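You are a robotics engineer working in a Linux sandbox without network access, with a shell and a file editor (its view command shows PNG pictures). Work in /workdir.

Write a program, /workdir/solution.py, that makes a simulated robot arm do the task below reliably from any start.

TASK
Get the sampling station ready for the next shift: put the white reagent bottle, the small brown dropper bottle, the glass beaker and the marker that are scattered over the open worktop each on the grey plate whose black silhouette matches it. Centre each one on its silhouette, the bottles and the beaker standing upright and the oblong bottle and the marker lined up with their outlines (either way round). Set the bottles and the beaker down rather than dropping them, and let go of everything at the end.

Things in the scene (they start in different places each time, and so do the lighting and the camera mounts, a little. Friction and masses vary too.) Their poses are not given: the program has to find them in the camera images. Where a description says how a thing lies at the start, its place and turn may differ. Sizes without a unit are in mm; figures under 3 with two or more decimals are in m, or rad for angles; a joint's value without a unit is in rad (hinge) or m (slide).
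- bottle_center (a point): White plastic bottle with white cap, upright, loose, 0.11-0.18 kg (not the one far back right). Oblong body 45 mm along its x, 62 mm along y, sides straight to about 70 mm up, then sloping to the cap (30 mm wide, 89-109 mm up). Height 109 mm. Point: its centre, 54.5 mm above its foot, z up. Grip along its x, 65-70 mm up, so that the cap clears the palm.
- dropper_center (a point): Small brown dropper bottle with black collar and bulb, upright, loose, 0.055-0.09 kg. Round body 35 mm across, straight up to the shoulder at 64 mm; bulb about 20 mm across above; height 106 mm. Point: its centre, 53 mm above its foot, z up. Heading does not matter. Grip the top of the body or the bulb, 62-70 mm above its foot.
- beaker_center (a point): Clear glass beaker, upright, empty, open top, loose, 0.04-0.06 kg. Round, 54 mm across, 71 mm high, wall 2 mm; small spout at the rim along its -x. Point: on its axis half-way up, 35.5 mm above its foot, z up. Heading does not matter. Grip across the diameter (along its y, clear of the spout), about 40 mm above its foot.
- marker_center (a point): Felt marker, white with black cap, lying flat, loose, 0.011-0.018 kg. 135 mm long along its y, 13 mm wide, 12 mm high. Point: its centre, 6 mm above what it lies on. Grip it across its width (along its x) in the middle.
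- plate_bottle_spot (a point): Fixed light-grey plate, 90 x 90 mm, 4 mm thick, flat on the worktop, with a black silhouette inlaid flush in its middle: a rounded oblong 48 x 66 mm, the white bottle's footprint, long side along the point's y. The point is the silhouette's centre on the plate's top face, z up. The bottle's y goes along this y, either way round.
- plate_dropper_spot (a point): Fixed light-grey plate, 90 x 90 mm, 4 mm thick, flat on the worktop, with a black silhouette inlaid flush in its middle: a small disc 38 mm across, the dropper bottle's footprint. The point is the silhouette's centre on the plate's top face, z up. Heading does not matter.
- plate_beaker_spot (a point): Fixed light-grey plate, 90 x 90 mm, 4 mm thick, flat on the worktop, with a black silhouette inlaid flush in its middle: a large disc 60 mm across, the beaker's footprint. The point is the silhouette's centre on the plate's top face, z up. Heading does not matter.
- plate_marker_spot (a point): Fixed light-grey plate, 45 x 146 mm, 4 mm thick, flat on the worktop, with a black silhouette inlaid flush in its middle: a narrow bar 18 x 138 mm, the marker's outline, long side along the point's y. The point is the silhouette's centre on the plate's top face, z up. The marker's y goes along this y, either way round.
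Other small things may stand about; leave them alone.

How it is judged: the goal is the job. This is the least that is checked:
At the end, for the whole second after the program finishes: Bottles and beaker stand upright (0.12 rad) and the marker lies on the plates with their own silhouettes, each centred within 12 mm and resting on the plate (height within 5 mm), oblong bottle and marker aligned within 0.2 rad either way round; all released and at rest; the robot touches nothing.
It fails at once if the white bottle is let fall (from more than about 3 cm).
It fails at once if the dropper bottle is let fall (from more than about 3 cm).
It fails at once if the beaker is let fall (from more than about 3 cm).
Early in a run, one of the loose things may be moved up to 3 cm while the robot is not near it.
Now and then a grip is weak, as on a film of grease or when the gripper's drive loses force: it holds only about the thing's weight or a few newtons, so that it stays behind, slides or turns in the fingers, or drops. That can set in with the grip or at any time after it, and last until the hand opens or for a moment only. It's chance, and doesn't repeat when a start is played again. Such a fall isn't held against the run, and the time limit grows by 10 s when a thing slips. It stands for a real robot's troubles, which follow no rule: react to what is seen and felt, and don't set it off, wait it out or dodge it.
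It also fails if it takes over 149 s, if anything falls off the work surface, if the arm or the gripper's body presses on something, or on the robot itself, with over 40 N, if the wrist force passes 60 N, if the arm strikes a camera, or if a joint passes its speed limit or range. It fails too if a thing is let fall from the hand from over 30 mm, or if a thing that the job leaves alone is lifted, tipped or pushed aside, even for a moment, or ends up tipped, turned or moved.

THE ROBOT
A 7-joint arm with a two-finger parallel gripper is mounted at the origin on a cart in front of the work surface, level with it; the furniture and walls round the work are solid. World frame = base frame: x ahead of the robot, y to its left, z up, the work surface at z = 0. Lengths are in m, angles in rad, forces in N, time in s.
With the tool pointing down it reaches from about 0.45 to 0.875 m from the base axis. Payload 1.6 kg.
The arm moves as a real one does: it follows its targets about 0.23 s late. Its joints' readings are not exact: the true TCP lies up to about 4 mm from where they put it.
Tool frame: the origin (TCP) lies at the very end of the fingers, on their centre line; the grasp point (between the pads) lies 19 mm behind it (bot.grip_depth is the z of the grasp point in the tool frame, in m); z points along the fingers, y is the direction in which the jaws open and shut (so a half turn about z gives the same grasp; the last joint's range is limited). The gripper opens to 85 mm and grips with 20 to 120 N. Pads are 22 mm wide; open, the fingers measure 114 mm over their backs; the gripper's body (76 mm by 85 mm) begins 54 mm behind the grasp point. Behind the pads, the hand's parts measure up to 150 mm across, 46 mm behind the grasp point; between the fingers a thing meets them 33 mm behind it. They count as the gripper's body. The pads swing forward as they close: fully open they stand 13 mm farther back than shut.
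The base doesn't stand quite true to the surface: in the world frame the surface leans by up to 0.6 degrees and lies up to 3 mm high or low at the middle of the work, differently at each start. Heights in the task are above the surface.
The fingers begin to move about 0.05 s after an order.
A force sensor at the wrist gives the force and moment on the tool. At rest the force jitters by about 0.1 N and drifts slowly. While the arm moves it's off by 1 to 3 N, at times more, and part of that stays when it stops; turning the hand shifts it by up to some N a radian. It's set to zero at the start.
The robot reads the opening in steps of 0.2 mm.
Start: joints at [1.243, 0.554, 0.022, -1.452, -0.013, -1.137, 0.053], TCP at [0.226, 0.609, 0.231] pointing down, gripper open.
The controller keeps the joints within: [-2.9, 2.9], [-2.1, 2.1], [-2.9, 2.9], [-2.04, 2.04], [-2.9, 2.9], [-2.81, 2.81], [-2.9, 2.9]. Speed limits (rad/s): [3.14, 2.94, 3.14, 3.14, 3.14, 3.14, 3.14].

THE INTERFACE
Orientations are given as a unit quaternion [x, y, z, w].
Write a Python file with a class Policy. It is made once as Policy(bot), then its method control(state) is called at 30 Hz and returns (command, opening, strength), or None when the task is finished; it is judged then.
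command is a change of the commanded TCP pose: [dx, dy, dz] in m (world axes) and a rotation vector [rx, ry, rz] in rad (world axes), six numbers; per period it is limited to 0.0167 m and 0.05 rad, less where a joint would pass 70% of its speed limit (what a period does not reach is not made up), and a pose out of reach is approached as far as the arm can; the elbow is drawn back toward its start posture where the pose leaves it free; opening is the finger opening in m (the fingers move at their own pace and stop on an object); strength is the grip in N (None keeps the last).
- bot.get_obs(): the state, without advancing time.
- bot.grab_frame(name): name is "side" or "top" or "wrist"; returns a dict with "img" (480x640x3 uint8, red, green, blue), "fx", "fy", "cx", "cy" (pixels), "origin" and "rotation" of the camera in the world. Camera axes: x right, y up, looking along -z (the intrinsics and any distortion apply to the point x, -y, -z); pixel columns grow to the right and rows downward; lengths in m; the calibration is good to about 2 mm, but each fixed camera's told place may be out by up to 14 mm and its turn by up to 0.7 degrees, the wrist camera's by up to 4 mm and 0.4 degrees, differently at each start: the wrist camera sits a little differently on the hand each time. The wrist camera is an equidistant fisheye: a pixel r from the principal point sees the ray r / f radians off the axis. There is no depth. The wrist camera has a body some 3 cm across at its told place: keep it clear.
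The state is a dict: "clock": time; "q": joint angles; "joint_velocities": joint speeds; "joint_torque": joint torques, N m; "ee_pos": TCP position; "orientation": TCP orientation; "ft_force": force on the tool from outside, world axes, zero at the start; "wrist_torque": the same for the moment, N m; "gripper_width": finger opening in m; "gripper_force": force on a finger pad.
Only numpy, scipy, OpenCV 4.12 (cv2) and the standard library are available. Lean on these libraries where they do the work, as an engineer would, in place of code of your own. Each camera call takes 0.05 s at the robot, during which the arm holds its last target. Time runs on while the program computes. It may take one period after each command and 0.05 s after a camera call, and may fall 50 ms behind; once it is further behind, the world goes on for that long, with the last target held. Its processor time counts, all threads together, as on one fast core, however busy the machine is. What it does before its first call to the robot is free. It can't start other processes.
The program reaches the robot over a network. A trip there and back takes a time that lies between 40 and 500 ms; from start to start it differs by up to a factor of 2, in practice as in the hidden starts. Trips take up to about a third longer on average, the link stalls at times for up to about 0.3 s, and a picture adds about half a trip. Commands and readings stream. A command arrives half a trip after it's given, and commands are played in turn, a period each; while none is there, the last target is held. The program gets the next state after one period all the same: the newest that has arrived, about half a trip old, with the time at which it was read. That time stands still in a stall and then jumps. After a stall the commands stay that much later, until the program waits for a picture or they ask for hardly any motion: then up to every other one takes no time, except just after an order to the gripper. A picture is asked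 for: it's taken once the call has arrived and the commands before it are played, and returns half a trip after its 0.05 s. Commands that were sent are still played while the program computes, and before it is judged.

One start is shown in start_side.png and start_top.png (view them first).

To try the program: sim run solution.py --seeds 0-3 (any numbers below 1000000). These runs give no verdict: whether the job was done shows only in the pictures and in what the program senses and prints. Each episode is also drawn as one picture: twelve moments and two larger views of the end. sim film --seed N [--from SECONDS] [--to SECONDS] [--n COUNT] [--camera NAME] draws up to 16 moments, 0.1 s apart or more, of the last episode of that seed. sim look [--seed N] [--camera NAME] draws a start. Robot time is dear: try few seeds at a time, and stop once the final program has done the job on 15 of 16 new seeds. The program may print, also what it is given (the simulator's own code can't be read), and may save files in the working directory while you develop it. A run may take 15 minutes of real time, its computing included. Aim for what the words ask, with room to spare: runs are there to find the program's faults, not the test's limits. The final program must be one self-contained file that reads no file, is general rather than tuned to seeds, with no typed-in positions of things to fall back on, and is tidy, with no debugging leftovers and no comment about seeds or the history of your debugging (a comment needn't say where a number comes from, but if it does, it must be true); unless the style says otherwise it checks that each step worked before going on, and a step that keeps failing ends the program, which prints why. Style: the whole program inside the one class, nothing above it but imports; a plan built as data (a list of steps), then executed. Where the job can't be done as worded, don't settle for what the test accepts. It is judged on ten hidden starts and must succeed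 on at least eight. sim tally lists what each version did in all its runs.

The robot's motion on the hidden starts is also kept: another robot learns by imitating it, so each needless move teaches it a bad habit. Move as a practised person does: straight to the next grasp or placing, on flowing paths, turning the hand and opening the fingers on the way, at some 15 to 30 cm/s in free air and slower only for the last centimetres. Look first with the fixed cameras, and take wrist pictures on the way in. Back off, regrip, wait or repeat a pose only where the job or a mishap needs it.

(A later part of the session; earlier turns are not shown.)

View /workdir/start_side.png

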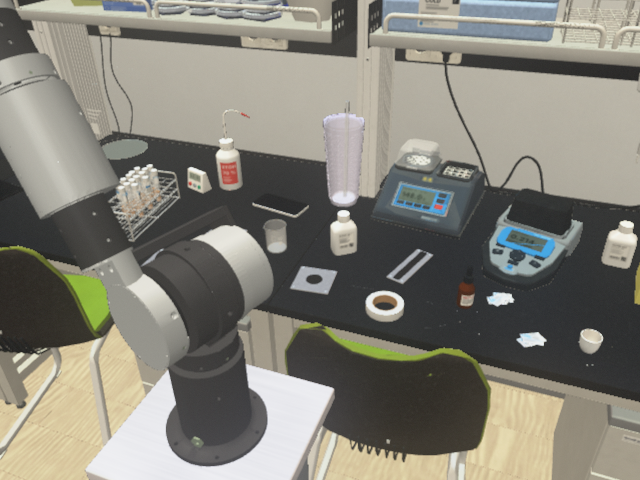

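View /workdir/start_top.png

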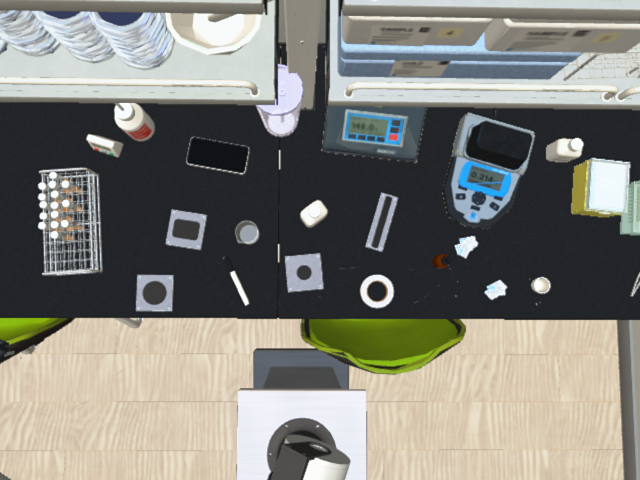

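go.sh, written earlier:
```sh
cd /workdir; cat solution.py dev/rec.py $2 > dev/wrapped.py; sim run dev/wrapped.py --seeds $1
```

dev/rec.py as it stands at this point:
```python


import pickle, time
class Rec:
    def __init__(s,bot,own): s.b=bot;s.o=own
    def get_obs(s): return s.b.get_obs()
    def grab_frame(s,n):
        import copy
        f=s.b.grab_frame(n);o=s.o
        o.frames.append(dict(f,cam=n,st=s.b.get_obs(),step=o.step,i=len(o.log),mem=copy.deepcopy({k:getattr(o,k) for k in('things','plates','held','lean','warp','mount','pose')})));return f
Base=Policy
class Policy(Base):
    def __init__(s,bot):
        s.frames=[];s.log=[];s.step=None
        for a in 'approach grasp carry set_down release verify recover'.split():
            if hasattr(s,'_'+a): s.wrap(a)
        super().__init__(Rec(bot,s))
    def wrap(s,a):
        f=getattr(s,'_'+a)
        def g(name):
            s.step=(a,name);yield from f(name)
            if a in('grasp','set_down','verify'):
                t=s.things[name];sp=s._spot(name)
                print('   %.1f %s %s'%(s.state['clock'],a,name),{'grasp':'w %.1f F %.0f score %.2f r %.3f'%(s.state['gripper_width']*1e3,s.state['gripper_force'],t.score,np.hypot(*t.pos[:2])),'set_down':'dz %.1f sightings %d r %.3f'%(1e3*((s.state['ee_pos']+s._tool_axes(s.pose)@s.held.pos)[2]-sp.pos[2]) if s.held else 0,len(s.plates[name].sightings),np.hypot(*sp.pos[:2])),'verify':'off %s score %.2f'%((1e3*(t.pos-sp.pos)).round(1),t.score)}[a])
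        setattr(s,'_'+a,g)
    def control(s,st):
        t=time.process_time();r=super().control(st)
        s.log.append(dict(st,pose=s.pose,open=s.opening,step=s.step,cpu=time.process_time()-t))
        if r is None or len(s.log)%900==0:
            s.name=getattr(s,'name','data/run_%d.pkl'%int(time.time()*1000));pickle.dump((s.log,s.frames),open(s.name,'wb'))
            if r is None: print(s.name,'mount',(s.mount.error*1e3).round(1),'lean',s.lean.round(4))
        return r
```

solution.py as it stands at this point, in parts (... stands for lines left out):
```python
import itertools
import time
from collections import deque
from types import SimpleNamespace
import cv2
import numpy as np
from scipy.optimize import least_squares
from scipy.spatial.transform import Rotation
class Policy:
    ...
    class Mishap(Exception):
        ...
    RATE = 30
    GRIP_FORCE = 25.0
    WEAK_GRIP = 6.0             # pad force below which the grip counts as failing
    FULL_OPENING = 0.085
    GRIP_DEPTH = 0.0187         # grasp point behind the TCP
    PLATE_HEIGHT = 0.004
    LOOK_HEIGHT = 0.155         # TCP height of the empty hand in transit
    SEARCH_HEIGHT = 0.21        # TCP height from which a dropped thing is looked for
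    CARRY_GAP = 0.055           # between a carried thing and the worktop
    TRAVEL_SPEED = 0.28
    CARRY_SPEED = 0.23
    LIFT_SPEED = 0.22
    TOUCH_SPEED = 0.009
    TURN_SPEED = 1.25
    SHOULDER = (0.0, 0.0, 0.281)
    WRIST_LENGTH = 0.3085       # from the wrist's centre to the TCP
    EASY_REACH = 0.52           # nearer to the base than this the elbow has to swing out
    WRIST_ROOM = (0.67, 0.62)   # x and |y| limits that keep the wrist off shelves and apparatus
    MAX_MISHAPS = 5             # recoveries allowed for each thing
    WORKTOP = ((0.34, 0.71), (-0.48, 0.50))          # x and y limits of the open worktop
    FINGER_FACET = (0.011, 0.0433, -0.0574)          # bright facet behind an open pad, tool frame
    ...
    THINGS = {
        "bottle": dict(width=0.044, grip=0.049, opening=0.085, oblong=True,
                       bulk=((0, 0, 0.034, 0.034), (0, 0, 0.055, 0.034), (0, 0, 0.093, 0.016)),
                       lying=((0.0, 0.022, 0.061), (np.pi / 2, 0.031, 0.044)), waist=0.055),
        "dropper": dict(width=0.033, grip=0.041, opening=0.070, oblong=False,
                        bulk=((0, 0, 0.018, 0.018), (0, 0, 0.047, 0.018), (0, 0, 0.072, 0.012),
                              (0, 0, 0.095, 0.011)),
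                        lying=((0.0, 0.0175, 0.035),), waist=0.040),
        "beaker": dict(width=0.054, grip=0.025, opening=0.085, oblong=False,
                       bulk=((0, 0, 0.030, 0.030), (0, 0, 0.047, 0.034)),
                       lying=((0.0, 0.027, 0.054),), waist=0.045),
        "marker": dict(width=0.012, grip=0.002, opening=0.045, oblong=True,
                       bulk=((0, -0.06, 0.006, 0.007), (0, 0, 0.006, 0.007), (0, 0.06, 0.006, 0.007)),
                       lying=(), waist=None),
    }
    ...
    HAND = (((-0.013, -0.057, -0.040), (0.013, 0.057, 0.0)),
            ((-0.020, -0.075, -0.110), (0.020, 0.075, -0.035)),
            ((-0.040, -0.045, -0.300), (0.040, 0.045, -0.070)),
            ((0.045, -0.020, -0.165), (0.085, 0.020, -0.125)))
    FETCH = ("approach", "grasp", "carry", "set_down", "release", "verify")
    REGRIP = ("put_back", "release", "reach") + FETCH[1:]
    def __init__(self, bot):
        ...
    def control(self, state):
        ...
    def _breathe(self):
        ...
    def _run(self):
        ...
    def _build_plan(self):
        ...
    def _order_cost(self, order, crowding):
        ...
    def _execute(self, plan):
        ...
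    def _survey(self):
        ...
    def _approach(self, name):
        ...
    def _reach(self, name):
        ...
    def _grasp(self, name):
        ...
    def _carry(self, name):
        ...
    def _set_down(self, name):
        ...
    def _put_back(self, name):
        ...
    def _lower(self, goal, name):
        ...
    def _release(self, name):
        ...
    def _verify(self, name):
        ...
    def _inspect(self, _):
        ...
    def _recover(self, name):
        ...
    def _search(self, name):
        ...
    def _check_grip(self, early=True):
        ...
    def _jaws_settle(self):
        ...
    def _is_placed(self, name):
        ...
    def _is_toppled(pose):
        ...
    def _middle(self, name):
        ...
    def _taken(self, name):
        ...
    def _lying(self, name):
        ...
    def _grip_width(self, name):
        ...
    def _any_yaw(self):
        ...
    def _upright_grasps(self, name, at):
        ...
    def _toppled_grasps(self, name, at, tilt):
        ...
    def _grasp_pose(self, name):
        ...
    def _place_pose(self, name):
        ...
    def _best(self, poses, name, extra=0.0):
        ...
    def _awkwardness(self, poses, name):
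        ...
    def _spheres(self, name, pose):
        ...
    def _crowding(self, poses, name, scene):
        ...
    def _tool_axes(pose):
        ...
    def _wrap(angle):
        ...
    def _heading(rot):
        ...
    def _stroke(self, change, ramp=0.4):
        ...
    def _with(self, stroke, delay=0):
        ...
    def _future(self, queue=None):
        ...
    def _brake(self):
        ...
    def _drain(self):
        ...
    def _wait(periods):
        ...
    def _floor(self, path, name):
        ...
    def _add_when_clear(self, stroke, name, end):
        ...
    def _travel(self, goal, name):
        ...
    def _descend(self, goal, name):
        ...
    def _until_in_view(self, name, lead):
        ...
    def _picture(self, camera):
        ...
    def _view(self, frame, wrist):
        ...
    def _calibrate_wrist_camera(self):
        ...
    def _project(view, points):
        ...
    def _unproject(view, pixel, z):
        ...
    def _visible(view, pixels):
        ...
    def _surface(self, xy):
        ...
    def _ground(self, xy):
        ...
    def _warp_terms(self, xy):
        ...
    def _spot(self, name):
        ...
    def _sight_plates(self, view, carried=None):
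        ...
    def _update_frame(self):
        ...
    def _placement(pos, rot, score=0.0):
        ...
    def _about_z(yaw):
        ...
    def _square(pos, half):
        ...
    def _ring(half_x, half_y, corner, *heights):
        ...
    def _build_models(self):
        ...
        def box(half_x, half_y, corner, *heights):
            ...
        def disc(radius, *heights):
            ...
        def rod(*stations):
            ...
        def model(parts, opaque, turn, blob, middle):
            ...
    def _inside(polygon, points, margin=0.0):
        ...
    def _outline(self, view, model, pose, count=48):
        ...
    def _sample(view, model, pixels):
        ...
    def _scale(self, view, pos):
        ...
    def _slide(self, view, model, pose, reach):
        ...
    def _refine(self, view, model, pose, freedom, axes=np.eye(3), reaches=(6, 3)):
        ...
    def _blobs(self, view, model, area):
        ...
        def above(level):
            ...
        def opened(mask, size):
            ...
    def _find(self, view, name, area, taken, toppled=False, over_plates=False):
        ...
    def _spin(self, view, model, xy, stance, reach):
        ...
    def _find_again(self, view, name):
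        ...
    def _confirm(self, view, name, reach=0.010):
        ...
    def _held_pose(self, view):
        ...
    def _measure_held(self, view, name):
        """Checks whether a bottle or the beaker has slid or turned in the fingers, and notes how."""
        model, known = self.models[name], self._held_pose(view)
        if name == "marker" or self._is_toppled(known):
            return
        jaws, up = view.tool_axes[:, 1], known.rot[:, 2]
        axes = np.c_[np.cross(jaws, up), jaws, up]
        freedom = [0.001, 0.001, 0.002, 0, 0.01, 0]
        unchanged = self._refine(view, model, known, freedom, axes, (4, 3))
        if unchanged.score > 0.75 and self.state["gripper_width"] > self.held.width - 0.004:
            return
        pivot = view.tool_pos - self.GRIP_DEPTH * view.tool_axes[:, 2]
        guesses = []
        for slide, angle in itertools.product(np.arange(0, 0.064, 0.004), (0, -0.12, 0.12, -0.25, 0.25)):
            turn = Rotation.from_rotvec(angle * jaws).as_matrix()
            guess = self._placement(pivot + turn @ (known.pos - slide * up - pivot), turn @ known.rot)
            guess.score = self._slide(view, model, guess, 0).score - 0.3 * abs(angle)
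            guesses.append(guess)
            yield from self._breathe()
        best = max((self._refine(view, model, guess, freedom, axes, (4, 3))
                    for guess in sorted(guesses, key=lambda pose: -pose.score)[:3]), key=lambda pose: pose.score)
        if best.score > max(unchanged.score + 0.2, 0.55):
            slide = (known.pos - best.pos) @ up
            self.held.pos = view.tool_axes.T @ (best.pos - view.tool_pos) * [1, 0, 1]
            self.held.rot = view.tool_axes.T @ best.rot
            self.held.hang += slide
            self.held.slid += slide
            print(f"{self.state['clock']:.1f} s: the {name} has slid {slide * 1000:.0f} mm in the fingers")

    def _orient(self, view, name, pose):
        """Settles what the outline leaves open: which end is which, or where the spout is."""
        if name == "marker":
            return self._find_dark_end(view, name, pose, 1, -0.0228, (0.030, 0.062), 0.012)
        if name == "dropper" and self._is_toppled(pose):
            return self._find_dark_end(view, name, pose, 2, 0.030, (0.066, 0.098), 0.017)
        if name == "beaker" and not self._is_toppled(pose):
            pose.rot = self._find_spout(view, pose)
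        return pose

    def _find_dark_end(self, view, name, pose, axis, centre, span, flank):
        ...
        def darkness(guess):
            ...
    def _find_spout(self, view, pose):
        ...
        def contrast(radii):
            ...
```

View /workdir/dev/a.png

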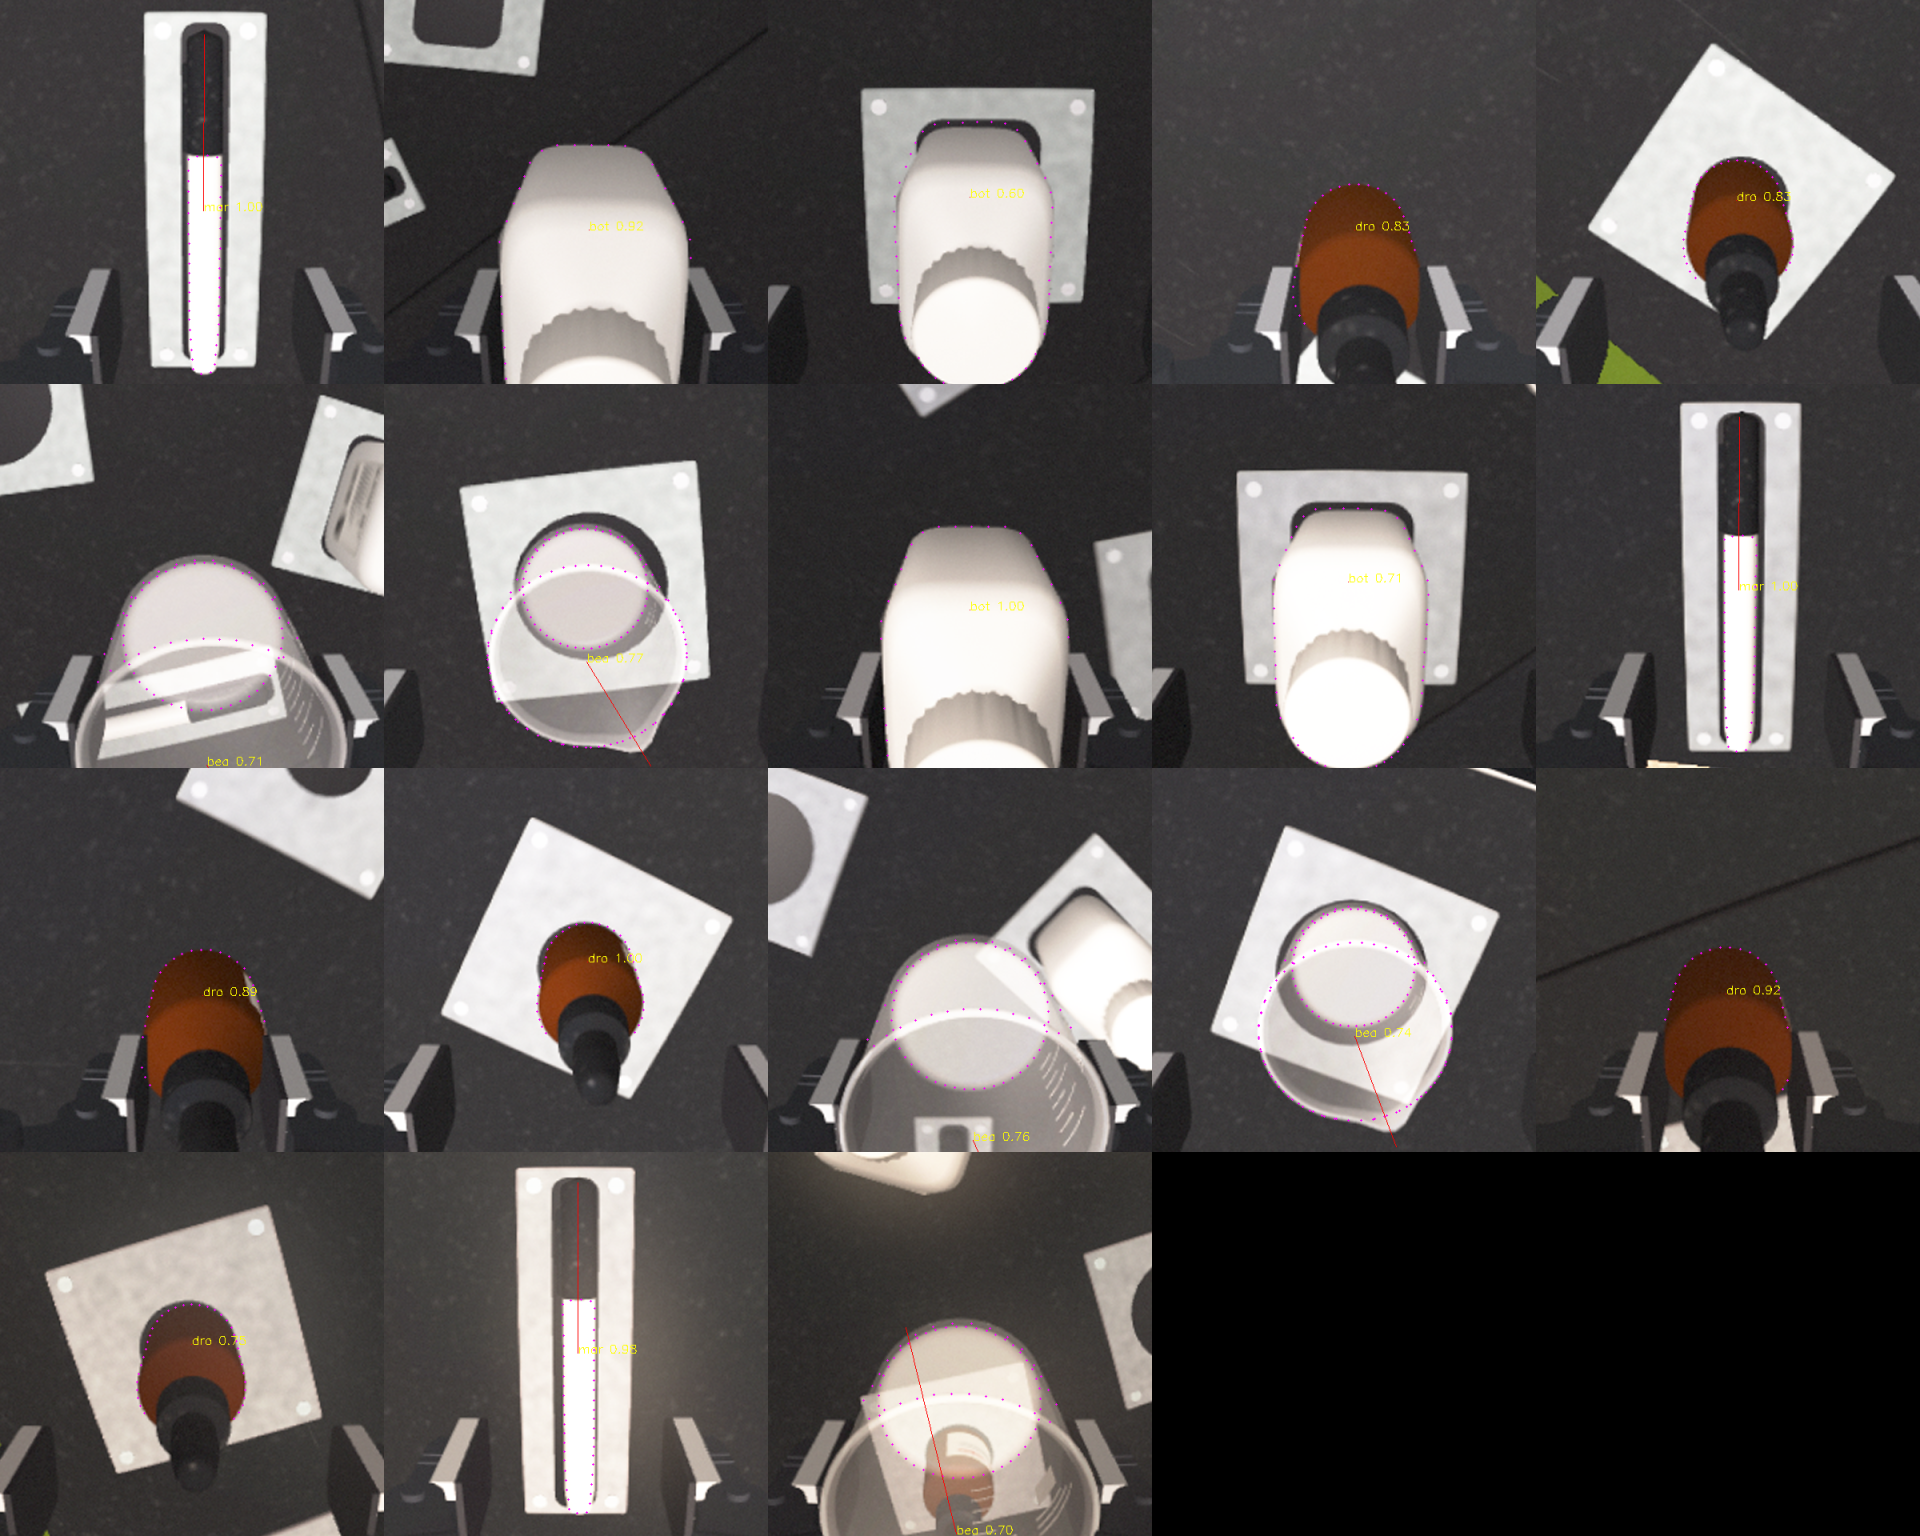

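```bash
cd /workdir; python3 - <<'E'
s=open('solution.py').read()
a=s.index("        unchanged = self._refine(view, model, known, freedom, axes, (4, 3))");b=s.index("    def _orient(")
s=s[:a]+'''        best = self._refine(view, model, known, freedom, axes, (4, 3))
        if best.score < 0.7 or self.state["gripper_width"] < self.held.width - 0.004:
            pivot = view.tool_pos - self.GRIP_DEPTH * view.tool_axes[:, 2]
            guesses = []
            for slide, angle in itertools.product(np.arange(0, 0.064, 0.004), (0, -0.12, 0.12, -0.25, 0.25)):
                turn = Rotation.from_rotvec(angle * jaws).as_matrix()
                guess = self._placement(pivot + turn @ (known.pos - slide * up - pivot), turn @ known.rot)
                guess.score = self._slide(view, model, guess, 0).score - 0.3 * abs(angle)
                guesses.append(guess)
                yield from self._breathe()
            moved = max((self._refine(view, model, guess, freedom, axes, (4, 3))
                         for guess in sorted(guesses, key=lambda pose: -pose.score)[:3]),
                        key=lambda pose: pose.score)
            best = moved if moved.score > best.score + 0.15 else best
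        slide = (known.pos - best.pos) @ up
        if best.score > 0.55 and (slide > 0.005 or best.rot[:, 2] @ up < np.cos(0.1)):
            self.held.pos = view.tool_axes.T @ (best.pos - view.tool_pos) * [1, 0, 1]
            self.held.rot = view.tool_axes.T @ best.rot
            self.held.hang += slide
            self.held.slid += slide
            print(f"{self.state['clock']:.1f} s: the {name} has slid {slide * 1000:.0f} mm in the fingers")

'''+s[b:]
open('solution.py','w').write(s)
s=open('dev/rec.py').read()
s=s.replace("verify recover'","verify recover put_back inspect'").replace("yield from f(name)","res=yield from f(name)").replace("        setattr(s,'_'+a,g)","            if res is not None: print('   ->',res)\n            return res\n        setattr(s,'_'+a,g)")
open('dev/rec.py','w').write(s)
E
mkdir -p old; mv data/run* old/; bash dev/go.sh 3-8
```

```text
seed 3: ran (32.38 s, 0.36 s of it while the program computed)
  peaks (forces smoothed over 0.04 s; joint_speed as a share of its limit): {'wrist_N': 26.07, 'joint_speed': 0.4}
  printed:
       4.2 grasp marker w 11.4 F 28 score 1.00 r 0.471
       6.8 set_down marker dz 0.3 sightings 2 r 0.604
       8.1 verify marker off [-2.  -0.6  0. ] score 1.00
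       12.4 grasp beaker w 53.6 F 26 score 0.89 r 0.609
       15.2 set_down beaker dz -0.9 sightings 1 r 0.494
       16.4 verify beaker off [1.2 0.7 0. ] score 0.67
       19.1 grasp bottle w 43.2 F 24 score 0.95 r 0.499
       22.4 set_down bottle dz 2.7 sightings 4 r 0.455
       23.3 verify bottle off [0.5 0.3 0. ] score 0.50
       26.1 grasp dropper w 31.7 F 25 score 0.92 r 0.630
       29.6 set_down dropper dz 0.6 sightings 4 r 0.625
       30.6 verify dropper off [0.2 0.9 0. ] score 0.83
    Done: every thing is on its plate.
    data/run_1799221669837.pkl mount [-1.  -0.8  0.9] lean [-0.0034  0.0003 -0.0005]
seed 4: ran (61.02 s, 0.89 s of it while the program computed)
  peaks (forces smoothed over 0.04 s; joint_speed as a share of its limit): {'wrist_N': 22.65, 'joint_speed': 0.35}
  printed:
       4.2 grasp beaker w 53.6 F 24 score 0.85 r 0.502
       9.5 set_down beaker dz -2.4 sightings 0 r 0.551
       10.5 verify beaker off [-2.4  3.4  0. ] score 0.83
       13.9 grasp dropper w 31.5 F 24 score 0.84 r 0.588
       16.1 set_down dropper dz 0.7 sightings 2 r 0.483
       17.2 verify dropper off [0.3 0.5 0. ] score 0.66
       19.9 grasp bottle w 42.9 F 26 score 1.00 r 0.610
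    21.2 s: the bottle has slid -3 mm in the fingers
       22.7 set_down bottle dz 4.4 sightings 2 r 0.535
    23.9 s, verify bottle: it is not where it was let go
       -> ('approach', 'grasp', 'carry', 'set_down', 'release', 'verify')
       27.6 grasp bottle w 43.2 F 26 score 0.94 r 0.557
    28.3 s: the bottle has slid -0 mm in the fingers
       29.8 set_down bottle dz 1.8 sightings 3 r 0.535
    31.0 s, verify bottle: it is not where it was let go
       -> ('approach', 'grasp', 'carry', 'set_down', 'release', 'verify')
       34.8 grasp bottle w 43.2 F 26 score 0.96 r 0.554
    35.6 s: the bottle has slid -0 mm in the fingers
       37.1 set_down bottle dz 1.8 sightings 4 r 0.535
    38.4 s, verify bottle: it is not yet on its silhouette
       -> ('approach', 'grasp', 'carry', 'set_down', 'release', 'verify')
       42.1 grasp bottle w 43.2 F 26 score 0.94 r 0.554
    42.8 s: the bottle has slid -1 mm in the fingers
       44.2 set_down bottle dz 2.6 sightings 5 r 0.535
    45.4 s, verify bottle: it is not where it was let go
       -> ('approach', 'grasp', 'carry', 'set_down', 'release', 'verify')
       49.1 grasp bottle w 43.2 F 26 score 0.94 r 0.553
    49.7 s: the bottle has slid -1 mm in the fingers
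       51.2 set_down bottle dz 2.8 sightings 6 r 0.534
    52.4 s, verify bottle: it is not yet on its silhouette
       -> ('approach', 'grasp', 'carry', 'set_down', 'release', 'verify')
       55.9 grasp bottle w 43.2 F 26 score 0.94 r 0.554
    56.8 s: the bottle has slid -1 mm in the fingers
       58.3 set_down bottle dz 2.7 sightings 7 r 0.534
    59.5 s, verify bottle: it is not yet on its silhouette
    Stopped: the bottle keeps failing: it is not yet on its silhouette
    data/run_1799221678422.pkl mount [-1.4 -0.7 -3.9] lean [ 0.003  -0.0004 -0.0021]
seed 5: ran (40.92 s, 0.72 s of it while the program computed)
  peaks (forces smoothed over 0.04 s; joint_speed as a share of its limit): {'wrist_N': 20.58, 'joint_speed': 0.31}
  printed:
       4.9 grasp marker w 11.4 F 28 score 1.00 r 0.689
       7.8 set_down marker dz -1.0 sightings 2 r 0.581
       9.0 verify marker off [-1.4 -0.9  0. ] score 1.00
       12.9 grasp bottle w 42.9 F 26 score 0.82 r 0.567
       17.0 set_down bottle dz 3.8 sightings 1 r 0.457
       18.0 verify bottle off [0.6 1.6 0. ] score 0.61
       21.2 grasp beaker w 53.8 F 23 score 0.91 r 0.461
    21.4 s, carry beaker: the grip is weak
    21.7 s: the beaker has slid 7 mm in the fingers
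       -> ('put_back', 'release', 'reach', 'grasp', 'carry', 'set_down', 'release', 'verify')
       25.7 grasp beaker w 53.1 F 23 score 0.00 r 0.461
       28.6 set_down beaker dz -5.1 sightings 3 r 0.456
       29.6 verify beaker off [ 0.9 -2.4 -0. ] score 0.90
       32.6 grasp dropper w 31.2 F 25 score 0.89 r 0.686
       37.8 set_down dropper dz 1.9 sightings 2 r 0.546
       38.9 verify dropper off [ 0.9  1.6 -0. ] score 0.77
    Done: every thing is on its plate.
    data/run_1799221685053.pkl mount [-3.2 -1.5 -2.6] lean [-0.0013 -0.0003  0.0063]
seed 6: ran (33.46 s, 0.43 s of it while the program computed)
  peaks (forces smoothed over 0.04 s; joint_speed as a share of its limit): {'wrist_N': 28.24, 'joint_speed': 0.38}
  printed:
       4.5 grasp beaker w 53.6 F 24 score 0.89 r 0.512
       7.8 set_down beaker dz 2.0 sightings 0 r 0.508
       8.8 verify beaker off [ 2.5 -1.1  0. ] score 0.74
       11.8 grasp dropper w 32.5 F 25 score 1.00 r 0.587
       16.1 set_down dropper dz -1.4 sightings 2 r 0.638
       17.3 verify dropper off [1.2 1.8 0. ] score 0.89
       20.4 grasp marker w 11.7 F 28 score 1.00 r 0.450
       24.4 set_down marker dz -1.3 sightings 2 r 0.574
       25.5 verify marker off [3.3 0.5 0. ] score 0.96
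       28.3 grasp bottle w 43.2 F 25 score 0.85 r 0.613
       30.6 set_down bottle dz 0.4 sightings 5 r 0.580
       31.6 verify bottle off [ 0.6 -0.2  0. ] score 0.61
    Done: every thing is on its plate.
    data/run_1799221678249.pkl mount [-0.7 -1.8  2. ] lean [ 0.0005 -0.0024  0.0049]
seed 7: ran (34.74 s, 0.45 s of it while the program computed)
  peaks (forces smoothed over 0.04 s; joint_speed as a share of its limit): {'wrist_N': 30.55, 'joint_speed': 0.45}
  printed:
       4.2 grasp dropper w 32.0 F 24 score 0.95 r 0.456
       9.3 set_down dropper dz -3.3 sightings 0 r 0.509
       10.3 verify dropper off [ 1.   3.2 -0. ] score 0.77
       13.4 grasp beaker w 53.6 F 26 score 0.90 r 0.608
       16.4 set_down beaker dz -0.1 sightings 4 r 0.420
       17.5 verify beaker off [-0.3 -0.4  0. ] score 0.88
       21.3 grasp marker w 11.4 F 28 score 1.00 r 0.670
       24.6 set_down marker dz -0.7 sightings 0 r 0.445
       25.8 verify marker off [ 0.7 -0.9  0. ] score 1.00
       29.1 grasp bottle w 43.2 F 24 score 0.91 r 0.512
       31.9 set_down bottle dz -0.1 sightings 5 r 0.550
       32.8 verify bottle off [1.7 0.6 0. ] score 0.64
    Done: every thing is on its plate.
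    data/run_1799221721515.pkl mount [-0.6  0.5 -0. ] lean [0.001  0.0023 0.0061]
seed 8: ran (33.18 s, 0.46 s of it while the program computed)
  peaks (forces smoothed over 0.04 s; joint_speed as a share of its limit): {'wrist_N': 29.8, 'joint_speed': 0.29}
  printed:
       4.7 grasp marker w 11.7 F 28 score 0.96 r 0.425
       8.7 set_down marker dz -3.2 sightings 1 r 0.457
       9.8 verify marker off [-3.  -1.6  0. ] score 1.00
       12.8 grasp beaker w 53.6 F 26 score 0.86 r 0.614
       15.6 set_down beaker dz 0.1 sightings 1 r 0.575
       16.7 verify beaker off [ 0.4 -1.4  0. ] score 0.78
       20.1 grasp dropper w 31.5 F 24 score 0.89 r 0.633
       23.0 set_down dropper dz 1.3 sightings 2 r 0.600
       24.0 verify dropper off [ 1.4 -1.3  0. ] score 0.89
       27.0 grasp bottle w 43.2 F 24 score 0.81 r 0.445
       30.4 set_down bottle dz 1.1 sightings 1 r 0.601
       31.3 verify bottle off [-1.1  2.6 -0. ] score 0.70
    Done: every thing is on its plate.
    data/run_1799221734447.pkl mount [0.2 0.8 0. ] lean [-0.0011  0.0005 -0.0043]
seed 3 drawn, picture: /workdir/pics/film_12_3.png
seed 4 drawn, picture: /workdir/pics/film_12_4.png
seed 5 drawn, picture: /workdir/pics/film_12_5.png
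seed 6 drawn, picture: /workdir/pics/film_12_6.png
seed 7 drawn, picture: /workdir/pics/film_12_7.png
seed 8 drawn, picture: /workdir/pics/film_12_8.png
6 run
```

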